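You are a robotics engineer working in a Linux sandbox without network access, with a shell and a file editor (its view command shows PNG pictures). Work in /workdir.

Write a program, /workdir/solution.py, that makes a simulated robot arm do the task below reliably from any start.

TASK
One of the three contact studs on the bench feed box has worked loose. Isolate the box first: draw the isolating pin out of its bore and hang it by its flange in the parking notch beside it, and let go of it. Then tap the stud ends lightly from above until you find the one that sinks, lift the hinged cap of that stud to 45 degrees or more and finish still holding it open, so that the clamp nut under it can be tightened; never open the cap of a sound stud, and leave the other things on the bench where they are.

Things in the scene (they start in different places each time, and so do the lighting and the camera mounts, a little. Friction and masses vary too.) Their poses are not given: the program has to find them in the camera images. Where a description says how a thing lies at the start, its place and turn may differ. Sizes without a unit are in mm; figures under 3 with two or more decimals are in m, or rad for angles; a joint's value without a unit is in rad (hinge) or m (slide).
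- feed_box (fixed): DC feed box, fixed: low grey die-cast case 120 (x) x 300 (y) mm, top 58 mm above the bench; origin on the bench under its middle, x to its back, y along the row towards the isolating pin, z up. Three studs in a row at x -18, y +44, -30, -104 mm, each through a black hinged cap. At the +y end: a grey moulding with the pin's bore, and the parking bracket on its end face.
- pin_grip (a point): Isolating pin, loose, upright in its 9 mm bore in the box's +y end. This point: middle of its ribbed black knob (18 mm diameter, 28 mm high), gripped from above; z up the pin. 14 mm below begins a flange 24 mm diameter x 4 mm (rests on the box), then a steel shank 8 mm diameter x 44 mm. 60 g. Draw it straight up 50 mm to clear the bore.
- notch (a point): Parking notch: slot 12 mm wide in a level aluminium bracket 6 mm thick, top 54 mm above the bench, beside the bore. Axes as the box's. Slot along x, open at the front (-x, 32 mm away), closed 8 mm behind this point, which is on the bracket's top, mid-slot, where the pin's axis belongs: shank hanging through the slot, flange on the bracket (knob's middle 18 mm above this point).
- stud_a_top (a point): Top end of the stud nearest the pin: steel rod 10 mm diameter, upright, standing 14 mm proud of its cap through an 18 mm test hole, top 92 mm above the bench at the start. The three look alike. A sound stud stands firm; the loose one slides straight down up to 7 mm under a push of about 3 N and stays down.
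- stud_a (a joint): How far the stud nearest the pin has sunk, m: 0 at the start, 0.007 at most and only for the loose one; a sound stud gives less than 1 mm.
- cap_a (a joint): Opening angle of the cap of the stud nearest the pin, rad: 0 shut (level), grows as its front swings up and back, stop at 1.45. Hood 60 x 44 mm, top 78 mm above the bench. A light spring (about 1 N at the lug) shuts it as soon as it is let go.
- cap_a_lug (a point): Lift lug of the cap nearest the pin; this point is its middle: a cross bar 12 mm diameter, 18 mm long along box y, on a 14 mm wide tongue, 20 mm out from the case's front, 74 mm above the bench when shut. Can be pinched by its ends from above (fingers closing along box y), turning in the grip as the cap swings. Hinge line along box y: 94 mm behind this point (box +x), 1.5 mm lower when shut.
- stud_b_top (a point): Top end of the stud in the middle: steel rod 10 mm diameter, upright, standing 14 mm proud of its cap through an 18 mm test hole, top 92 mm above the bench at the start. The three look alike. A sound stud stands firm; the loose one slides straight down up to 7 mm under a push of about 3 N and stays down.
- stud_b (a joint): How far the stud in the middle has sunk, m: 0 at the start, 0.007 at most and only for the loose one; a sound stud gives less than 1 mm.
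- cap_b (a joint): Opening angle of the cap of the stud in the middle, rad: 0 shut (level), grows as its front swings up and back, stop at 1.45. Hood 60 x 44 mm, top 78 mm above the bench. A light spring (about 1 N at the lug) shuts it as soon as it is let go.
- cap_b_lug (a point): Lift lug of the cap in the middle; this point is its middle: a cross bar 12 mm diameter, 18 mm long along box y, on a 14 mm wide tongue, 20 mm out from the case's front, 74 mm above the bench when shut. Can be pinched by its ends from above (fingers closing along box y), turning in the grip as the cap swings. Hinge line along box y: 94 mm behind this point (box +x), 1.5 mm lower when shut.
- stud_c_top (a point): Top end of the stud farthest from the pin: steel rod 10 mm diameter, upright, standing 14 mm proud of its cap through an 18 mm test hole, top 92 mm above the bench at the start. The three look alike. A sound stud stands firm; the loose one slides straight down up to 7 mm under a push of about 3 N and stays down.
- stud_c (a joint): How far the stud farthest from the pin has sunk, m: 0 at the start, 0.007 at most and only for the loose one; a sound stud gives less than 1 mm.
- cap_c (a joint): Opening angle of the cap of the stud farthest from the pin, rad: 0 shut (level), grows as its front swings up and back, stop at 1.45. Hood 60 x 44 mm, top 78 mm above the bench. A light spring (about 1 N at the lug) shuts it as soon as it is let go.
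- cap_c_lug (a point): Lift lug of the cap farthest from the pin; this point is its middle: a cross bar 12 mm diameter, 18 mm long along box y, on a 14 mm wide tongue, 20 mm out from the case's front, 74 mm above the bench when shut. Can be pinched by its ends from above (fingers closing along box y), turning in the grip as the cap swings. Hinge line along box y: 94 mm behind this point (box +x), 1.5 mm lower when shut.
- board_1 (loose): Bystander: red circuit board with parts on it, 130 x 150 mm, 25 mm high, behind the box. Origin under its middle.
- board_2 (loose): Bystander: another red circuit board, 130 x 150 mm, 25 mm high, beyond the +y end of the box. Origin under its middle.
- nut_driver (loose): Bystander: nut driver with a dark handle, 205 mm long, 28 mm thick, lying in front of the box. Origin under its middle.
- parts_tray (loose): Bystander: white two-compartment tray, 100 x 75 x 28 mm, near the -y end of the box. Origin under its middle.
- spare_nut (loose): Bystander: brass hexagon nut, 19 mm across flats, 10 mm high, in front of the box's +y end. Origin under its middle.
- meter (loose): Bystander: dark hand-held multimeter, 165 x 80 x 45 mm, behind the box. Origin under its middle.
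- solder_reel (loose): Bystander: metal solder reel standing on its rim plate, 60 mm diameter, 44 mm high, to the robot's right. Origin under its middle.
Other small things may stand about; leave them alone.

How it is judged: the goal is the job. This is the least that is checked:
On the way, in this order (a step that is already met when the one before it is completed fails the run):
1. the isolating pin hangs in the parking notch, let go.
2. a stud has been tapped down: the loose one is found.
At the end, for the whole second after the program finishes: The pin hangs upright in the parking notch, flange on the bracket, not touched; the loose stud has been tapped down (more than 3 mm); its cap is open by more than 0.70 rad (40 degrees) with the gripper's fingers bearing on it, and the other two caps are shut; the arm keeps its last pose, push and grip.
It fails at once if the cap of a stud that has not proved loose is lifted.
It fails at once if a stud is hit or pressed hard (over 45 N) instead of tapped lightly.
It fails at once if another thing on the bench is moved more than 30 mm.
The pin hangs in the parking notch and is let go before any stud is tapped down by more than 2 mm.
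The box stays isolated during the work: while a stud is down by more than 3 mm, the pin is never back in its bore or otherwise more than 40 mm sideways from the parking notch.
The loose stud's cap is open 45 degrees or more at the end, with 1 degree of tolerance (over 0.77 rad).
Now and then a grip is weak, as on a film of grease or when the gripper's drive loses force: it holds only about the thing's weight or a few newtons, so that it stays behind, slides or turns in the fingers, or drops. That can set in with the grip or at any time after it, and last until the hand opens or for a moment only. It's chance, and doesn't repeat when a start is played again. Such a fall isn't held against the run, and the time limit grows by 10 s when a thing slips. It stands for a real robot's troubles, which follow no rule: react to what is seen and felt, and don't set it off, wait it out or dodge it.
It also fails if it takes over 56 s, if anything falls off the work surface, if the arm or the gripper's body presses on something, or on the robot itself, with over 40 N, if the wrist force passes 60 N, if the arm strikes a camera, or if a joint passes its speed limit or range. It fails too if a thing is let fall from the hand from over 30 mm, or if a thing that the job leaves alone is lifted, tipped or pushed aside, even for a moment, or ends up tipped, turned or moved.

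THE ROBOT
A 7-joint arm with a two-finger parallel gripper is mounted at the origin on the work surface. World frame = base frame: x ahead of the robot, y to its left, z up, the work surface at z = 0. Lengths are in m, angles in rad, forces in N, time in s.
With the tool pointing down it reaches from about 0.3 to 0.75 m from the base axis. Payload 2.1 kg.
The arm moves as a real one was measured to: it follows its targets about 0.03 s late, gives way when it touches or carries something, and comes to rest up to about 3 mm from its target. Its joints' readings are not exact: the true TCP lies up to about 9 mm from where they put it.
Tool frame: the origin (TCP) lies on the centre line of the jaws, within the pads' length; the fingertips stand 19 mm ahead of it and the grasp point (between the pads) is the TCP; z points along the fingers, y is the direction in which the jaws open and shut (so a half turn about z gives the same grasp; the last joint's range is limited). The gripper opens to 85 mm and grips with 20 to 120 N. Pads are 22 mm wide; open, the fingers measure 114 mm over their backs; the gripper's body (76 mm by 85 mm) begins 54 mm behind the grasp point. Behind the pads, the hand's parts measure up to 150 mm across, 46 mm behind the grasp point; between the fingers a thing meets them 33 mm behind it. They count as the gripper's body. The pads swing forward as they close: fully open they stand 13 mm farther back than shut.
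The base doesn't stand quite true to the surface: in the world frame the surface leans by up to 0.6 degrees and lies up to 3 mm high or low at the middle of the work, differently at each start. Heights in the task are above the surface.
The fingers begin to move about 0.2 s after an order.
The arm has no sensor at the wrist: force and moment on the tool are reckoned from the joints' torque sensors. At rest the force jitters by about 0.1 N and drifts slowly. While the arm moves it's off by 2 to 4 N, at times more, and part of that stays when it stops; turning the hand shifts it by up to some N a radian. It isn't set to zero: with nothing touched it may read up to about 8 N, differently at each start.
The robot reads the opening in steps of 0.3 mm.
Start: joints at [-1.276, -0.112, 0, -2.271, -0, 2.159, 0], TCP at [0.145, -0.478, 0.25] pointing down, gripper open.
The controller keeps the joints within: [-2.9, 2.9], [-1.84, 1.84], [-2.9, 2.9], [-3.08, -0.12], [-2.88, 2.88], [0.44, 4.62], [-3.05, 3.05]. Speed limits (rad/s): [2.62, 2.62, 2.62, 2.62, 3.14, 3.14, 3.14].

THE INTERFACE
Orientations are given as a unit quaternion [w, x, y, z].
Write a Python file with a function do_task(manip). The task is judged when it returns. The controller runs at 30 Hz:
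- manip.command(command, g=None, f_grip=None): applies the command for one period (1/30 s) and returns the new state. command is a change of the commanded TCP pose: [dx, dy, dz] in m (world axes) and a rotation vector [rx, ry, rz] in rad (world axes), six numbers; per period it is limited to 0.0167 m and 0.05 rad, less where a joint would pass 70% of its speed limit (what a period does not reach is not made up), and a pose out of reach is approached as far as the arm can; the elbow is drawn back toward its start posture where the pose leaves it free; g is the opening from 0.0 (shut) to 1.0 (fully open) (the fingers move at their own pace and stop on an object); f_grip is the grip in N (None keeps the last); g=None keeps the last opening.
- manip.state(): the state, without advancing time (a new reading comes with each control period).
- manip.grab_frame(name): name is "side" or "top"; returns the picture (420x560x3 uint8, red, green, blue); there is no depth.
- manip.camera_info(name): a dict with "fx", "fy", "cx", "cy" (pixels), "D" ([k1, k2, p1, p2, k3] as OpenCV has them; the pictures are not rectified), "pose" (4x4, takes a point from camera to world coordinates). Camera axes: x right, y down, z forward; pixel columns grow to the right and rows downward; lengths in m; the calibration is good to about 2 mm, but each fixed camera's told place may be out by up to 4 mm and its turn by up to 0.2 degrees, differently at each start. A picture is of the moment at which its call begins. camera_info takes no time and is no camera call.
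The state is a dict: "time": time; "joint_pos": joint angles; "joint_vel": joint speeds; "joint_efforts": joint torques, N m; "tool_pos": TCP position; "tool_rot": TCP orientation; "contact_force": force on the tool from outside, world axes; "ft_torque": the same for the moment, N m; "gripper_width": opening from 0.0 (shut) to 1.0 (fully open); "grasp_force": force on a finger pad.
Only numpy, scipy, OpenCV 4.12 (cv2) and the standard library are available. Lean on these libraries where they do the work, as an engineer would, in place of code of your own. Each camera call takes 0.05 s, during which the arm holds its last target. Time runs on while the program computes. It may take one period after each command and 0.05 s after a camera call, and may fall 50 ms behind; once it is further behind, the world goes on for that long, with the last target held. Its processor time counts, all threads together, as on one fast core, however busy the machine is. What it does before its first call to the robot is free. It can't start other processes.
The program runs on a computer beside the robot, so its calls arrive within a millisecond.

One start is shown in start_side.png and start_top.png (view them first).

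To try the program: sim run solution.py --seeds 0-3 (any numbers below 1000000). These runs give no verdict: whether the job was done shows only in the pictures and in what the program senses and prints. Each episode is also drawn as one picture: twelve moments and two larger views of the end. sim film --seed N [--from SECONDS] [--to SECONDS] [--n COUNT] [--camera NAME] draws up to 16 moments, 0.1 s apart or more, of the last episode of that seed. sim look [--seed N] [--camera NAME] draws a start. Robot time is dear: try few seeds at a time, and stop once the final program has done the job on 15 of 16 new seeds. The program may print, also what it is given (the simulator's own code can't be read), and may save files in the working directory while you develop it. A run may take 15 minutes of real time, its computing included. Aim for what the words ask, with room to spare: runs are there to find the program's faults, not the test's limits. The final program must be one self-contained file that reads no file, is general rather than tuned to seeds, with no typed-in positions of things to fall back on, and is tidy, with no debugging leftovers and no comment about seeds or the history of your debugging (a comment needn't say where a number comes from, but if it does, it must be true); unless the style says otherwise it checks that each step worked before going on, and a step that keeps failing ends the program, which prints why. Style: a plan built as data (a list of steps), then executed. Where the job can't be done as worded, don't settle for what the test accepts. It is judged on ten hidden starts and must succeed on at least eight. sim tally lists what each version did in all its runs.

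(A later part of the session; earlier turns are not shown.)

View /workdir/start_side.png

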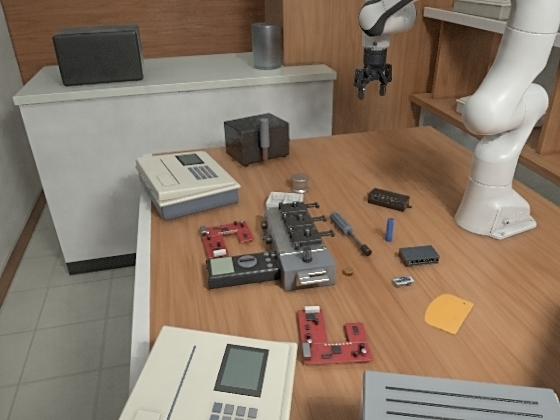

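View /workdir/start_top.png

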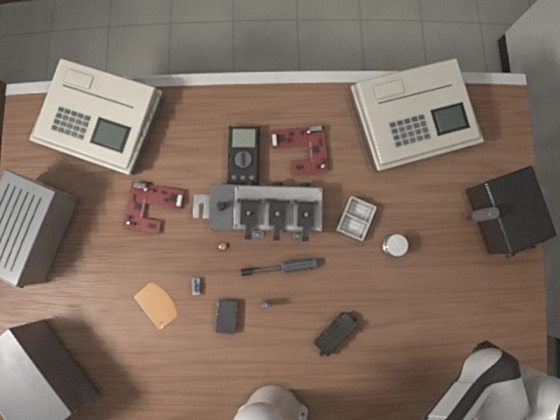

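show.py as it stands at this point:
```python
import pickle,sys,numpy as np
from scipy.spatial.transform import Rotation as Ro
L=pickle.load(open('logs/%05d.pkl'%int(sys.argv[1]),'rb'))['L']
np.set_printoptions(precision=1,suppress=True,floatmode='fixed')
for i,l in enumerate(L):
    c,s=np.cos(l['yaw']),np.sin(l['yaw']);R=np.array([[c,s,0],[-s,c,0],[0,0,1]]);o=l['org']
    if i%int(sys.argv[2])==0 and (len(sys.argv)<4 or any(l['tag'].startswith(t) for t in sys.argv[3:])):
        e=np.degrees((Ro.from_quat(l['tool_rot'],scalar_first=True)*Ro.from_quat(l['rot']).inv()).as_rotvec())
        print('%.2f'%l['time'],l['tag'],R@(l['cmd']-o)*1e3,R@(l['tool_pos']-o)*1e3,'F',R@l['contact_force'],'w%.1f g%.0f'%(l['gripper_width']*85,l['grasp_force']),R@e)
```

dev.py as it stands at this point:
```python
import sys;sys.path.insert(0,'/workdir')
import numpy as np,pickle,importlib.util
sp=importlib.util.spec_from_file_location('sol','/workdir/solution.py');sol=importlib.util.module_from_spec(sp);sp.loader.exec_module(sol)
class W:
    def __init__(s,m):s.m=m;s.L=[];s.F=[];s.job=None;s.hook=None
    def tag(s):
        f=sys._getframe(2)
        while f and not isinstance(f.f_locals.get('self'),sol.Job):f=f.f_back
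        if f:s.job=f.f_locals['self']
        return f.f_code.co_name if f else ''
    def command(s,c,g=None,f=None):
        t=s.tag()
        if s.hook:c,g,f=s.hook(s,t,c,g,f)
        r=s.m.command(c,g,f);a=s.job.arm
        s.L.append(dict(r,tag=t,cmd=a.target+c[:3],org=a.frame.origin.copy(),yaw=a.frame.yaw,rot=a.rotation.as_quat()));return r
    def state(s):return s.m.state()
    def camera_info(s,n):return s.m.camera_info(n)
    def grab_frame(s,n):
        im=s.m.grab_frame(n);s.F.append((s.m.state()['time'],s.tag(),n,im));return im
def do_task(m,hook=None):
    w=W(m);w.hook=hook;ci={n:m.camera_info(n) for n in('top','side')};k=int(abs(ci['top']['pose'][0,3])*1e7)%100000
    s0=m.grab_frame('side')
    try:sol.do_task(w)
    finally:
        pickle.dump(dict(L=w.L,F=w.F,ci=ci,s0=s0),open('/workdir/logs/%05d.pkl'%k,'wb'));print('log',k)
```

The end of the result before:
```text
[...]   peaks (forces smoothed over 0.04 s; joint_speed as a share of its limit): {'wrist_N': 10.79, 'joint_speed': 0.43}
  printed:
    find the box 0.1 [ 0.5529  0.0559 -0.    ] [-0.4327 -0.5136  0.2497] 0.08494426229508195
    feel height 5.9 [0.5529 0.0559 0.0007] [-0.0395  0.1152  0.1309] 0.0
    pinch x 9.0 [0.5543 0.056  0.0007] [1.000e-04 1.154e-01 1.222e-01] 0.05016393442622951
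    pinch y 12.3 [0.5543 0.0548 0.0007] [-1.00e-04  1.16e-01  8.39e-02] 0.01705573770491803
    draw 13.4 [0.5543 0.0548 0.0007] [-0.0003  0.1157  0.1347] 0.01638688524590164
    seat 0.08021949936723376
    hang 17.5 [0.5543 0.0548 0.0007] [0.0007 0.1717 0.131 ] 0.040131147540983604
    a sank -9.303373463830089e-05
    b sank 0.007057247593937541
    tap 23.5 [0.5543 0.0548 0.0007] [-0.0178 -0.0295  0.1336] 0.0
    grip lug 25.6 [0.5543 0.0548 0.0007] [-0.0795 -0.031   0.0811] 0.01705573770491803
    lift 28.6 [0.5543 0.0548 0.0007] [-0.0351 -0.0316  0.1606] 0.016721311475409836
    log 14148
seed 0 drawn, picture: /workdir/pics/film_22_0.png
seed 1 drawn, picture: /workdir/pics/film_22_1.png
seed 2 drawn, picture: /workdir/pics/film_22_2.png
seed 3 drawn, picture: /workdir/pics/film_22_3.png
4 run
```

View /workdir/pics/film_22_1.png

```bash
cd /workdir; python show.py 9736 4 draw hang tap grip lift
cat > exp2.py <<'E'
import sys;sys.path.insert(0,'/workdir')
import dev,numpy as np
sol=dev.sol
def hang(self,attempt):
    arm=self.arm
    arm.move(sol.NOTCH + (sol.PIN_GRIP + sol.PIN_DRAW + 0.004) * sol.UP);arm.settle()
    arm.press_down(.087,force=8,speed=.04);g=arm.goal
    for dy in(.007,-.007,0):
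        arm.move(g+[0,dy,0],speed=.01);f=arm.wait(.3);print(dy,arm.pos.round(4),f.round(1))
    arm.press_down(.07,force=8);arm.fingers(.04);arm.rise(.13)
sol.PLAN[5:]=[sol.Step('hang',hang)]
do_task=dev.do_task
E
sim run exp2.py --seeds 4-5
```

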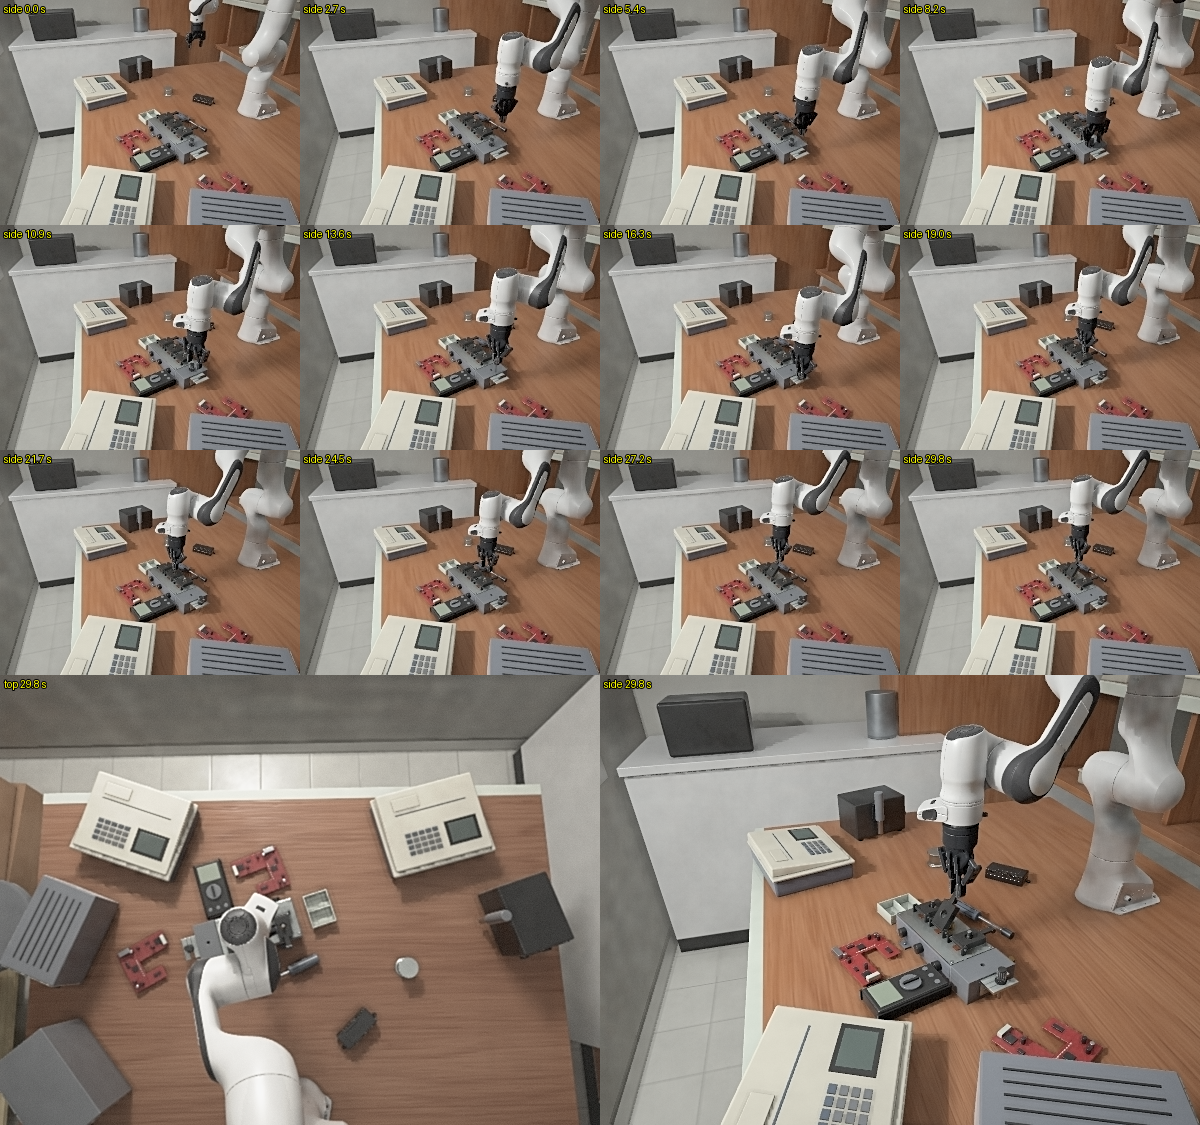

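```text
12.34 draw_pin [  0.1 117.4  84.2] [  0.8 116.0  85.3] F [0.6 0.2 1.8] w16.4 g49 [-0.1 -0.1 -0.0]
12.47 draw_pin [  0.1 117.4  84.2] [  0.8 116.0  85.3] F [0.6 0.3 2.2] w16.4 g49 [-0.1 -0.1 -0.0]
12.61 draw_pin [  0.1 117.4  85.5] [  0.8 116.0  85.4] F [0.8 0.7 0.0] w16.1 g49 [-0.1 -0.1 -0.0]
12.74 draw_pin [  0.1 117.4  95.5] [  0.9 116.1  89.0] F [ 0.7  0.5 -3.8] w16.1 g49 [-0.1 -0.2 -0.0]
12.88 draw_pin [  0.1 117.4 111.3] [  0.7 116.1 105.9] F [ 0.4 -0.4 -3.8] w16.1 g49 [-0.1 -0.3 -0.0]
13.01 draw_pin [  0.1 117.4 126.1] [  0.1 116.2 124.9] F [ 0.6 -1.3 -1.0] w16.1 g49 [-0.1 -0.3 -0.0]
13.14 draw_pin [  0.1 117.4 133.8] [ -0.2 116.0 134.1] F [ 0.6 -0.2 -2.4] w16.1 g49 [-0.1 -0.2 -0.0]
13.28 draw_pin [  0.1 117.4 134.2] [ -0.4 115.9 134.6] F [ 1.6  0.8 -2.7] w16.1 g49 [-0.1 -0.2 -0.0]
13.41 hang_pin [  0.1 122.7 134.2] [ -0.9 117.7 134.1] F [ 0.7 -1.5 -1.9] w16.1 g49 [-0.1 -0.1  0.1]
13.54 hang_pin [  0.1 136.5 134.2] [ -0.9 129.7 134.5] F [ 1.7 -1.3 -1.6] w16.1 g49 [-0.0 -0.2  0.2]
13.68 hang_pin [  0.1 153.5 134.2] [ -1.4 149.6 134.1] F [ 1.1 -0.8 -2.0] w16.1 g49 [ 0.1 -0.2  0.2]
13.81 hang_pin [  0.1 167.3 134.2] [ -1.3 165.3 134.0] F [ 1.8 -0.4 -0.9] w16.1 g49 [ 0.2 -0.2  0.2]
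13.94 hang_pin [  0.1 172.6 134.2] [ -1.1 172.6 134.1] F [ 1.0 -0.5 -3.1] w16.1 g49 [ 0.2 -0.1  0.1]
14.07 hang_pin [  0.2 172.5 134.2] [ -0.8 172.0 134.0] F [ 0.7  0.9 -1.5] w16.1 g49 [ 0.2 -0.1  0.0]
14.21 hang_pin [  0.6 172.8 134.2] [ -0.5 171.2 134.0] F [ 1.7  0.6 -1.8] w16.1 g49 [ 0.2 -0.1 -0.1]
14.34 hang_pin [  0.8 173.0 134.1] [ -0.4 172.2 134.2] F [-0.4 -0.0 -1.8] w16.1 g49 [ 0.1 -0.2  0.0]
14.47 hang_pin [  0.8 173.0 132.8] [ -0.3 171.9 133.9] F [-0.2  0.3 -2.1] w16.1 g49 [ 0.1 -0.2  0.0]
14.61 hang_pin [  0.8 173.0 127.4] [ -1.1 171.5 129.9] F [ 1.9  0.3 -1.1] w16.1 g49 [0.0 0.1 0.0]
14.74 hang_pin [  0.8 173.0 123.5] [ -0.1 171.9 123.8] F [ 1.9 -1.3 -0.8] w16.1 g49 [0.1 0.1 0.0]
14.88 hang_pin [  0.8 173.0 118.2] [ -0.0 171.5 120.4] F [ 1.2  0.8 -0.3] w16.1 g49 [ 0.0  0.1 -0.0]
15.01 hang_pin [  0.8 173.0 113.2] [ -0.3 171.5 115.2] F [ 0.6 -2.3 -0.3] w16.1 g49 [ 0.0  0.1 -0.0]
15.14 hang_pin [  0.8 173.0 108.4] [ -0.2 171.4 109.6] F [ 0.8 -1.5  0.2] w16.1 g49 [ 0.0  0.1 -0.0]
15.28 hang_pin [  0.8 173.0 103.1] [ -0.1 171.4 105.1] F [ 0.6  0.3 -1.5] w16.1 g49 [ 0.0  0.1 -0.0]
15.41 hang_pin [  0.8 173.0  98.0] [ -0.2 171.4  99.9] F [1.5 0.1 0.0] w16.1 g49 [ 0.0  0.1 -0.0]
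15.54 hang_pin [  0.8 173.0  93.1] [ -0.2 171.4  94.7] F [ 1.3 -0.4 -1.4] w16.1 g49 [ 0.0  0.1 -0.0]
15.68 hang_pin [  0.8 173.0  87.8] [ -0.1 171.3  90.0] F [ 1.3 -0.3  0.9] w16.1 g49 [ 0.0  0.1 -0.1]
15.81 hang_pin [  0.8 173.0  82.8] [ -0.2 171.3  84.7] F [ 1.7 -0.7 -1.0] w16.1 g49 [ 0.0  0.1 -0.1]
15.94 hang_pin [  0.8 173.0  78.9] [ -0.1 171.2  81.5] F [-2.3 -1.5  5.1] w16.1 g50 [ 0.0  0.1 -0.1]
16.07 hang_pin [  0.8 173.0  78.7] [ -0.1 171.2  81.5] F [-2.9 -1.4  6.7] w16.1 g50 [ 0.0  0.1 -0.0]
16.21 hang_pin [  0.8 173.0  78.7] [ -0.1 171.2  81.5] F [-3.2 -1.6  7.2] w16.1 g50 [-0.0  0.1 -0.0]
16.34 hang_pin [  0.8 173.0  78.7] [ -0.1 171.5  80.7] F [ 0.3 -1.1  0.5] w24.4 g0 [-0.0  0.1  0.0]
16.48 hang_pin [  0.8 173.0  78.7] [ -0.0 172.0  78.8] F [ 0.5  0.1 -0.5] w39.8 g0 [-0.0  0.0  0.1]
16.61 hang_pin [  0.8 173.0  79.0] [  0.1 171.7  78.8] F [0.6 0.9 0.5] w40.1 g0 [-0.0  0.0  0.0]
16.74 hang_pin [  0.8 173.0  86.2] [  1.1 172.0  81.5] F [ 1.1  0.5 -2.7] w40.1 g0 [ 0.0 -0.2  0.0]
16.88 hang_pin [  0.8 173.0 100.4] [  1.4 171.9  94.9] F [ 0.5 -1.1 -4.5] w40.1 g0 [-0.0 -0.3  0.0]
17.01 hang_pin [  0.8 173.0 116.1] [  1.3 171.8 113.9] F [ 1.6 -0.1 -1.9] w40.1 g0 [-0.0 -0.4 -0.0]
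17.14 hang_pin [  0.8 173.0 127.3] [  0.8 171.8 127.0] F [ 0.7  1.4 -1.4] w40.1 g0 [-0.1 -0.3 -0.0]
17.27 tap_studs [  0.7 172.7 130.1] [  0.7 171.6 131.3] F [ 0.7  0.4 -1.0] w40.1 g0 [-0.1 -0.2 -0.0]
17.41 tap_studs [ -0.3 165.0 130.1] [  0.2 167.9 130.0] F [ 0.6  2.2 -1.0] w40.1 g0 [-0.2 -0.1  0.0]
17.54 tap_studs [ -2.7 148.2 130.1] [ -1.4 152.8 129.3] F [ 0.3  3.3 -1.0] w26.8 g0 [-0.3  0.1 -0.0]
17.68 tap_studs [ -6.0 125.1 130.1] [ -4.5 128.7 130.5] F [ 2.2  2.3 -1.6] w7.0 g0 [-0.3  0.1 -0.1]
17.81 tap_studs [ -9.6  99.3 130.1] [ -8.5 102.8 130.3] F [ 0.9  1.3 -1.4] w0.0 g0 [-0.3  0.1 -0.1]
17.94 tap_studs [-13.0  75.2 130.1] [-12.1  77.5 130.1] F [ 0.9  0.7 -2.4] w0.0 g0 [-0.2  0.1 -0.1]
18.07 tap_studs [-15.6  56.5 130.1] [-15.1  56.9 130.3] F [-0.4  2.2 -0.1] w0.0 g0 [-0.2  0.1 -0.1]
18.21 tap_studs [-17.0  46.3 130.1] [-17.0  45.0 130.3] F [ 0.1 -0.6 -0.9] w0.0 g0 [-0.2  0.1 -0.1]
18.44 tap_studs [-17.2  45.0 128.9] [-17.5  43.4 130.2] F [ 0.1  1.4 -0.8] w0.0 g0 [-0.2  0.0  0.1]
18.57 tap_studs [-17.2  45.0 121.6] [-18.4  43.6 126.4] F [ 2.0  0.5 -1.2] w0.0 g0 [-0.2  0.1  0.0]
18.71 tap_studs [-17.2  45.0 117.1] [-18.4  43.8 116.8] F [ 1.0 -0.9 -1.5] w0.0 g0 [-0.2  0.1  0.0]
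18.84 tap_studs [-17.2  45.1 117.4] [-17.6  43.8 115.9] F [ 0.4 -0.9 -0.6] w0.0 g0 [-0.2 -0.0  0.0]
18.98 tap_studs [-17.3  45.1 117.5] [-17.0  43.9 118.0] F [ 1.1 -1.7 -0.7] w0.0 g0 [-0.1 -0.2  0.0]
19.11 tap_studs [-17.3  45.1 115.0] [-17.8  44.0 117.2] F [ 1.0 -1.1 -1.3] w0.0 g0 [-0.1 -0.1  0.0]
19.24 tap_studs [-17.3  45.1 111.7] [-18.4  43.8 113.8] F [ 1.0 -0.4  0.7] w0.0 g0 [-0.2  0.1  0.0]
19.38 tap_studs [-17.3  45.1 109.2] [-18.0  43.8 111.1] F [0.4 0.0 2.4] w-0.0 g1 [-0.2  0.0  0.0]
19.51 tap_studs [-17.3  45.1 106.8] [-18.1  43.9 111.0] F [-0.2 -1.0  6.7] w-0.0 g4 [-0.1  0.0  0.0]
19.64 tap_studs [-17.3  45.1 105.9] [-18.1  43.8 110.9] F [-1.1 -1.1  8.6] w-0.0 g5 [-0.1  0.0  0.0]
19.77 tap_studs [-17.3  45.1 105.7] [-18.1  43.8 110.9] F [-1.6 -1.2  8.7] w-0.0 g5 [-0.1  0.0  0.0]
19.91 tap_studs [-17.3  45.1 105.6] [-18.1  43.8 110.9] F [-1.7 -1.6  8.9] w-0.0 g5 [-0.1  0.0 -0.0]
20.04 tap_studs [-17.3  45.1 110.3] [-18.0  43.8 111.2] F [-1.3 -1.5  2.1] w0.0 g2 [-0.1 -0.0 -0.0]
20.18 tap_studs [-17.3  45.1 120.9] [-16.9  44.3 115.1] F [ 0.4 -0.3 -2.5] w0.0 g0 [-0.0 -0.3  0.0]
20.31 tap_studs [-17.3  45.1 129.3] [-17.0  44.5 128.6] F [ 2.4  1.1 -3.7] w0.0 g0 [ 0.1 -0.3  0.0]
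20.44 tap_studs [-17.3  43.7 130.5] [-17.9  44.2 133.4] F [ 2.5 -0.1 -1.7] w0.0 g0 [ 0.1 -0.2 -0.0]
20.57 tap_studs [-17.3  33.4 130.5] [-18.4  38.2 130.5] F [ 0.3  1.7 -2.0] w0.0 g0 [ 0.0  0.1 -0.1]
20.71 tap_studs [-17.3  15.6 130.5] [-17.2  19.6 130.5] F [-0.2  2.9 -0.3] w0.0 g0 [-0.0  0.1 -0.1]
20.84 tap_studs [-17.3  -4.3 130.5] [-17.3  -2.2 130.5] F [ 1.6  0.7 -2.5] w0.0 g0 [-0.1  0.1 -0.1]
20.98 tap_studs [-17.3 -20.6 130.5] [-17.7 -19.9 130.6] F [ 2.6  0.7 -0.4] w0.0 g0 [-0.1  0.1 -0.1]
21.11 tap_studs [-17.3 -28.5 130.5] [-18.1 -30.4 130.6] F [ 0.7  0.2 -1.9] w0.0 g0 [-0.1  0.1 -0.1]
21.24 tap_studs [-17.3 -28.9 127.8] [-18.2 -30.9 130.4] F [ 1.7  1.4 -0.9] w0.0 g0 [-0.1  0.1  0.0]
21.38 tap_studs [-17.3 -28.9 120.2] [-18.6 -29.5 124.4] F [ 1.1 -0.0  0.6] w0.0 g0 [-0.1  0.1  0.1]
21.51 tap_studs [-17.3 -28.9 117.5] [-18.3 -30.3 115.8] F [ 1.5  0.9 -1.7] w0.0 g0 [-0.2  0.1  0.0]
21.64 tap_studs [-17.3 -28.8 117.7] [-17.4 -30.1 117.0] F [ 0.1  0.4 -0.6] w0.0 g0 [-0.2 -0.1  0.1]
21.77 tap_studs [-17.3 -28.8 116.8] [-17.2 -29.9 118.0] F [ 2.3  0.2 -1.4] w0.0 g0 [-0.1 -0.2  0.1]
21.91 tap_studs [-17.3 -28.8 113.5] [-18.5 -30.0 115.8] F [ 0.0  0.3 -0.7] w0.0 g0 [-0.1  0.1  0.0]
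22.04 tap_studs [-17.3 -28.8 110.2] [-18.2 -30.0 111.8] F [ 1.7  0.2 -0.1] w0.0 g0 [-0.1  0.1  0.1]
22.18 tap_studs [-17.3 -28.8 107.0] [-18.2 -30.0 109.3] F [0.3 0.8 1.9] w0.0 g1 [-0.1  0.1  0.1]
22.31 tap_studs [-17.3 -28.8 104.2] [-18.2 -30.0 107.1] F [0.6 0.2 2.2] w0.0 g1 [-0.1  0.1  0.1]
22.44 tap_studs [-17.3 -28.8 101.3] [-18.0 -30.0 104.0] F [-4.7  0.4 14.6] w-0.0 g8 [-0.1  0.1  0.1]
22.57 tap_studs [-17.3 -28.8 100.3] [-18.2 -30.0 104.1] F [-1.4  1.0  7.0] w-0.0 g3 [-0.1  0.1  0.1]
22.71 tap_studs [-17.3 -28.8  99.5] [-18.2 -30.0 104.1] F [-1.6  1.1  8.4] w-0.0 g4 [-0.1  0.0  0.0]
22.84 tap_studs [-17.3 -28.8  99.3] [-18.2 -30.0 104.0] F [-1.6  0.7  9.7] w-0.0 g5 [-0.1  0.0  0.0]
22.98 tap_studs [-17.3 -28.8 102.3] [-18.1 -30.0 104.1] F [-1.6  0.6  6.0] w-0.0 g3 [-0.1  0.0  0.0]
23.11 tap_studs [-17.3 -28.8 113.3] [-17.1 -29.8 107.2] F [ 0.5 -1.1 -3.1] w0.0 g0 [-0.1 -0.2  0.0]
23.24 tap_studs [-17.3 -28.8 125.5] [-16.8 -29.5 122.4] F [ 0.9  0.5 -2.8] w0.0 g0 [ 0.0 -0.3  0.0]
23.38 tap_studs [-17.3 -28.8 130.7] [-17.7 -29.3 133.8] F [ 1.3 -0.9 -1.2] w0.0 g0 [ 0.1 -0.2  0.0]
23.51 grip_lug [-22.7 -28.8 130.7] [-20.5 -29.3 131.3] F [ 2.8  0.2 -1.2] w0.0 g0 [0.1 0.1 0.0]
23.64 grip_lug [-37.0 -28.8 130.7] [-31.2 -29.5 129.1] F [ 3.5  0.0 -2.0] w8.4 g0 [ 0.1  0.3 -0.0]
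23.77 grip_lug [-55.2 -28.8 130.7] [-50.7 -29.4 131.0] F [ 3.6  0.8 -0.8] w28.1 g0 [ 0.1  0.2 -0.0]
23.91 grip_lug [-71.0 -28.8 130.7] [-68.9 -29.2 131.5] F [ 2.4  1.5 -1.9] w44.8 g0 [ 0.1  0.2 -0.0]
24.04 grip_lug [-79.0 -28.8 130.7] [-79.4 -29.2 131.0] F [ 1.9 -0.8 -2.1] w45.1 g0 [ 0.1  0.1 -0.0]
24.18 grip_lug [-79.3 -28.8 127.7] [-80.7 -29.1 130.7] F [1.1 0.7 1.1] w45.1 g0 [ 0.1  0.0 -0.0]
24.31 grip_lug [-79.3 -28.8 115.8] [-80.6 -29.3 122.6] F [0.6 0.4 0.5] w45.1 g0 [ 0.1  0.1 -0.0]
24.44 grip_lug [-79.3 -28.8  99.6] [-80.9 -29.5 104.0] F [0.6 0.9 0.4] w45.1 g0 [-0.0  0.2 -0.0]
24.57 grip_lug [-79.3 -28.8  86.0] [-80.6 -29.7  87.6] F [ 1.6  0.4 -0.6] w45.1 g0 [-0.1  0.2  0.0]
24.71 grip_lug [-79.3 -28.8  80.7] [-80.1 -29.9  80.1] F [0.6 1.7 0.1] w45.1 g0 [-0.1  0.1  0.0]
24.84 grip_lug [-79.3 -28.8  80.7] [-79.5 -29.9  80.5] F [ 0.2 -0.6 -0.2] w45.1 g0 [-0.1 -0.0  0.0]
24.98 grip_lug [-79.3 -28.8  80.7] [-79.3 -29.9  80.9] F [ 1.4 -0.4 -0.9] w45.1 g0 [-0.1 -0.1  0.0]
25.11 grip_lug [-79.3 -28.8  80.7] [-79.3 -29.9  80.9] F [ 1.9 -0.2 -0.7] w31.8 g0 [-0.1 -0.1  0.0]
25.24 grip_lug [-79.3 -28.8  80.7] [-79.3 -32.7  81.2] F [ 1.1 10.1 -1.8] w17.1 g30 [-0.2 -0.1 -0.1]
25.38 grip_lug [-79.3 -29.6  80.7] [-79.4 -31.9  81.2] F [ 1.6 -1.1 -2.5] w17.1 g30 [-0.1 -0.1  0.0]
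25.51 grip_lug [-79.3 -30.4  80.7] [-79.4 -32.0  81.2] F [ 2.2 -0.1 -1.7] w17.1 g30 [-0.1 -0.1  0.0]
25.64 lift_cap [-79.3 -30.4  81.3] [-79.4 -32.0  81.2] F [ 2.2 -0.3 -2.0] w17.1 g30 [-0.1 -0.1  0.0]
25.77 lift_cap [-79.2 -30.4  84.0] [-79.3 -32.0  81.9] F [ 1.9  0.1 -2.4] w17.1 g30 [-0.1 -0.1  0.0]
25.91 lift_cap [-79.0 -30.4  88.7] [-79.1 -32.0  85.9] F [ 2.1  0.8 -6.3] w17.1 g30 [-0.1 -0.2  0.0]
26.04 lift_cap [-78.2 -30.4  95.1] [-78.4 -32.0  92.0] F [ 2.5 -2.2 -5.8] w17.1 g30 [-0.1 -0.2 -0.0]
26.18 lift_cap [-76.6 -30.4 102.9] [-77.0 -32.0  99.4] F [ 4.1  0.2 -7.1] w17.1 g30 [-0.1 -0.2 -0.0]
26.31 lift_cap [-74.0 -30.4 111.7] [-74.6 -32.1 108.2] F [ 4.2 -2.2 -6.1] w17.1 g30 [-0.0 -0.3 -0.0]
26.44 lift_cap [-70.3 -30.4 120.9] [-71.2 -32.1 117.2] F [ 2.0 -0.4 -6.4] w17.1 g29 [-0.0 -0.3  0.0]
26.57 lift_cap [-65.4 -30.4 129.9] [-66.8 -32.2 126.1] F [ 1.8 -1.7 -7.1] w17.1 g29 [-0.0 -0.2  0.0]
26.71 lift_cap [-59.6 -30.4 138.3] [-61.4 -32.3 134.5] F [ 1.4 -0.5 -6.9] w17.1 g29 [-0.0 -0.2  0.1]
26.84 lift_cap [-53.4 -30.4 145.6] [-55.6 -32.4 141.9] F [-0.2 -1.4 -7.7] w17.1 g29 [-0.0 -0.2  0.1]
26.98 lift_cap [-47.1 -30.4 151.5] [-49.5 -32.4 148.7] F [ 1.6 -0.3 -8.6] w16.7 g29 [-0.0 -0.3  0.1]
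27.11 lift_cap [-41.5 -30.4 156.1] [-44.5 -32.5 153.1] F [ 0.5 -3.6 -7.9] w16.7 g29 [-0.0 -0.1  0.1]
27.24 lift_cap [-36.9 -30.4 159.3] [-39.8 -32.6 156.8] F [ 0.3 -0.6 -7.3] w16.7 g29 [-0.0 -0.0  0.1]
27.38 lift_cap [-33.7 -30.4 161.3] [-36.6 -32.6 159.0] F [-0.6 -0.4 -7.4] w16.7 g29 [-0.0  0.0  0.1]
27.51 lift_cap [-32.4 -30.4 162.1] [-35.0 -32.6 160.1] F [-1.5 -2.1 -6.5] w16.7 g29 [-0.0  0.1  0.1]
27.64 lift_cap [-32.3 -30.4 162.1] [-34.8 -32.6 160.2] F [-1.2 -1.7 -6.3] w16.7 g29 [-0.0  0.1  0.1]
27.77 lift_cap [-32.3 -30.4 162.1] [-34.8 -32.7 160.2] F [-1.2 -1.7 -5.9] w16.7 g29 [-0.0  0.1  0.1]
27.91 lift_cap [-32.3 -30.4 162.1] [-34.8 -32.6 160.2] F [-1.1 -1.6 -6.0] w16.7 g29 [-0.0  0.1  0.1]
28.04 lift_cap [-32.3 -30.4 162.1] [-34.8 -32.7 160.2] F [-1.1 -1.6 -6.0] w16.7 g29 [-0.0  0.1  0.1]
28.18 lift_cap [-32.3 -30.4 162.1] [-34.8 -32.6 160.2] F [-0.9 -1.8 -6.0] w16.7 g29 [-0.0  0.1  0.1]
28.31 lift_cap [-32.3 -30.4 162.1] [-34.8 -32.6 160.2] F [-1.0 -1.6 -6.0] w16.7 g29 [-0.0  0.1  0.1]
28.44 lift_cap [-32.3 -30.4 162.1] [-34.8 -32.6 160.2] F [-0.8 -1.9 -6.0] w16.7 g29 [-0.0  0.1  0.1]
seed 4: ran (22.4 s, 0.12 s of it while the program computed)
  peaks (forces smoothed over 0.04 s; joint_speed as a share of its limit): {'wrist_N': 10.38, 'joint_speed': 0.43}
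  printed:
    find the box 0.1 [ 0.5267 -0.0101 -0.    ] [-0.3469 -0.4938  0.2497] 0.08494426229508195
    feel height 5.4 [ 0.5267 -0.0101  0.0061] [-0.0394  0.1153  0.1309] 0.0
    pinch x 8.6 [ 0.5303 -0.0104  0.0061] [-0.0002  0.1155  0.1222] 0.05016393442622951
    pinch y 11.9 [ 0.5301 -0.0126  0.0061] [1.00e-04 1.16e-01 8.41e-02] 0.01705573770491803
    draw 13.0 [ 0.5301 -0.0126  0.0061] [-0.0003  0.1155  0.1346] 0.01638688524590164
    0.007 [-1.000e-04  1.729e-01  8.410e-02] [-2.3 -9.1 -1.3]
    -0.007 [0.0005 0.1676 0.0844] [-0.1  3.9 -2.1]
    0 [-0.0003  0.1716  0.0849] [-2.  -1.6 -1.1]
    hang 21.1 [ 0.5301 -0.0126  0.0061] [0.0007 0.1716 0.1312] 0.040131147540983604
    log 86832
seed 5: ran (22.47 s, 0.16 s of it while the program computed)
  peaks (forces smoothed over 0.04 s; joint_speed as a share of its limit): {'wrist_N': 7.74, 'joint_speed': 0.43}
  printed:
    find the box 0.1 [ 0.5773 -0.0655 -0.    ] [-0.4277 -0.4169  0.2497] 0.08494426229508195
    feel height 5.4 [ 0.5773 -0.0655  0.003 ] [-0.0396  0.1154  0.1311] 0.0
    pinch x 8.5 [ 0.5784 -0.0655  0.003 ] [-0.      0.1155  0.1221] 0.05016393442622951
    pinch y 11.9 [ 0.5784 -0.0686  0.003 ] [1.00e-04 1.16e-01 8.44e-02] 0.01705573770491803
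    draw 12.9 [ 0.5784 -0.0686  0.003 ] [-0.0004  0.1159  0.1346] 0.01638688524590164
    0.007 [0.0006 0.1745 0.085 ] [ -1.1 -11.3   0.2]
    -0.007 [0.0008 0.1666 0.0846] [-0.2 -2.7 -3.1]
    0 [0.     0.1712 0.0847] [-0.1 -7.  -0.4]
    hang 21.2 [ 0.5784 -0.0686  0.003 ] [0.0006 0.1723 0.1311] 0.040131147540983604
    log 98887
seed 4 drawn, picture: /workdir/pics/film_24_4.png
seed 5 drawn, picture: /workdir/pics/film_24_5.png
2 run
```

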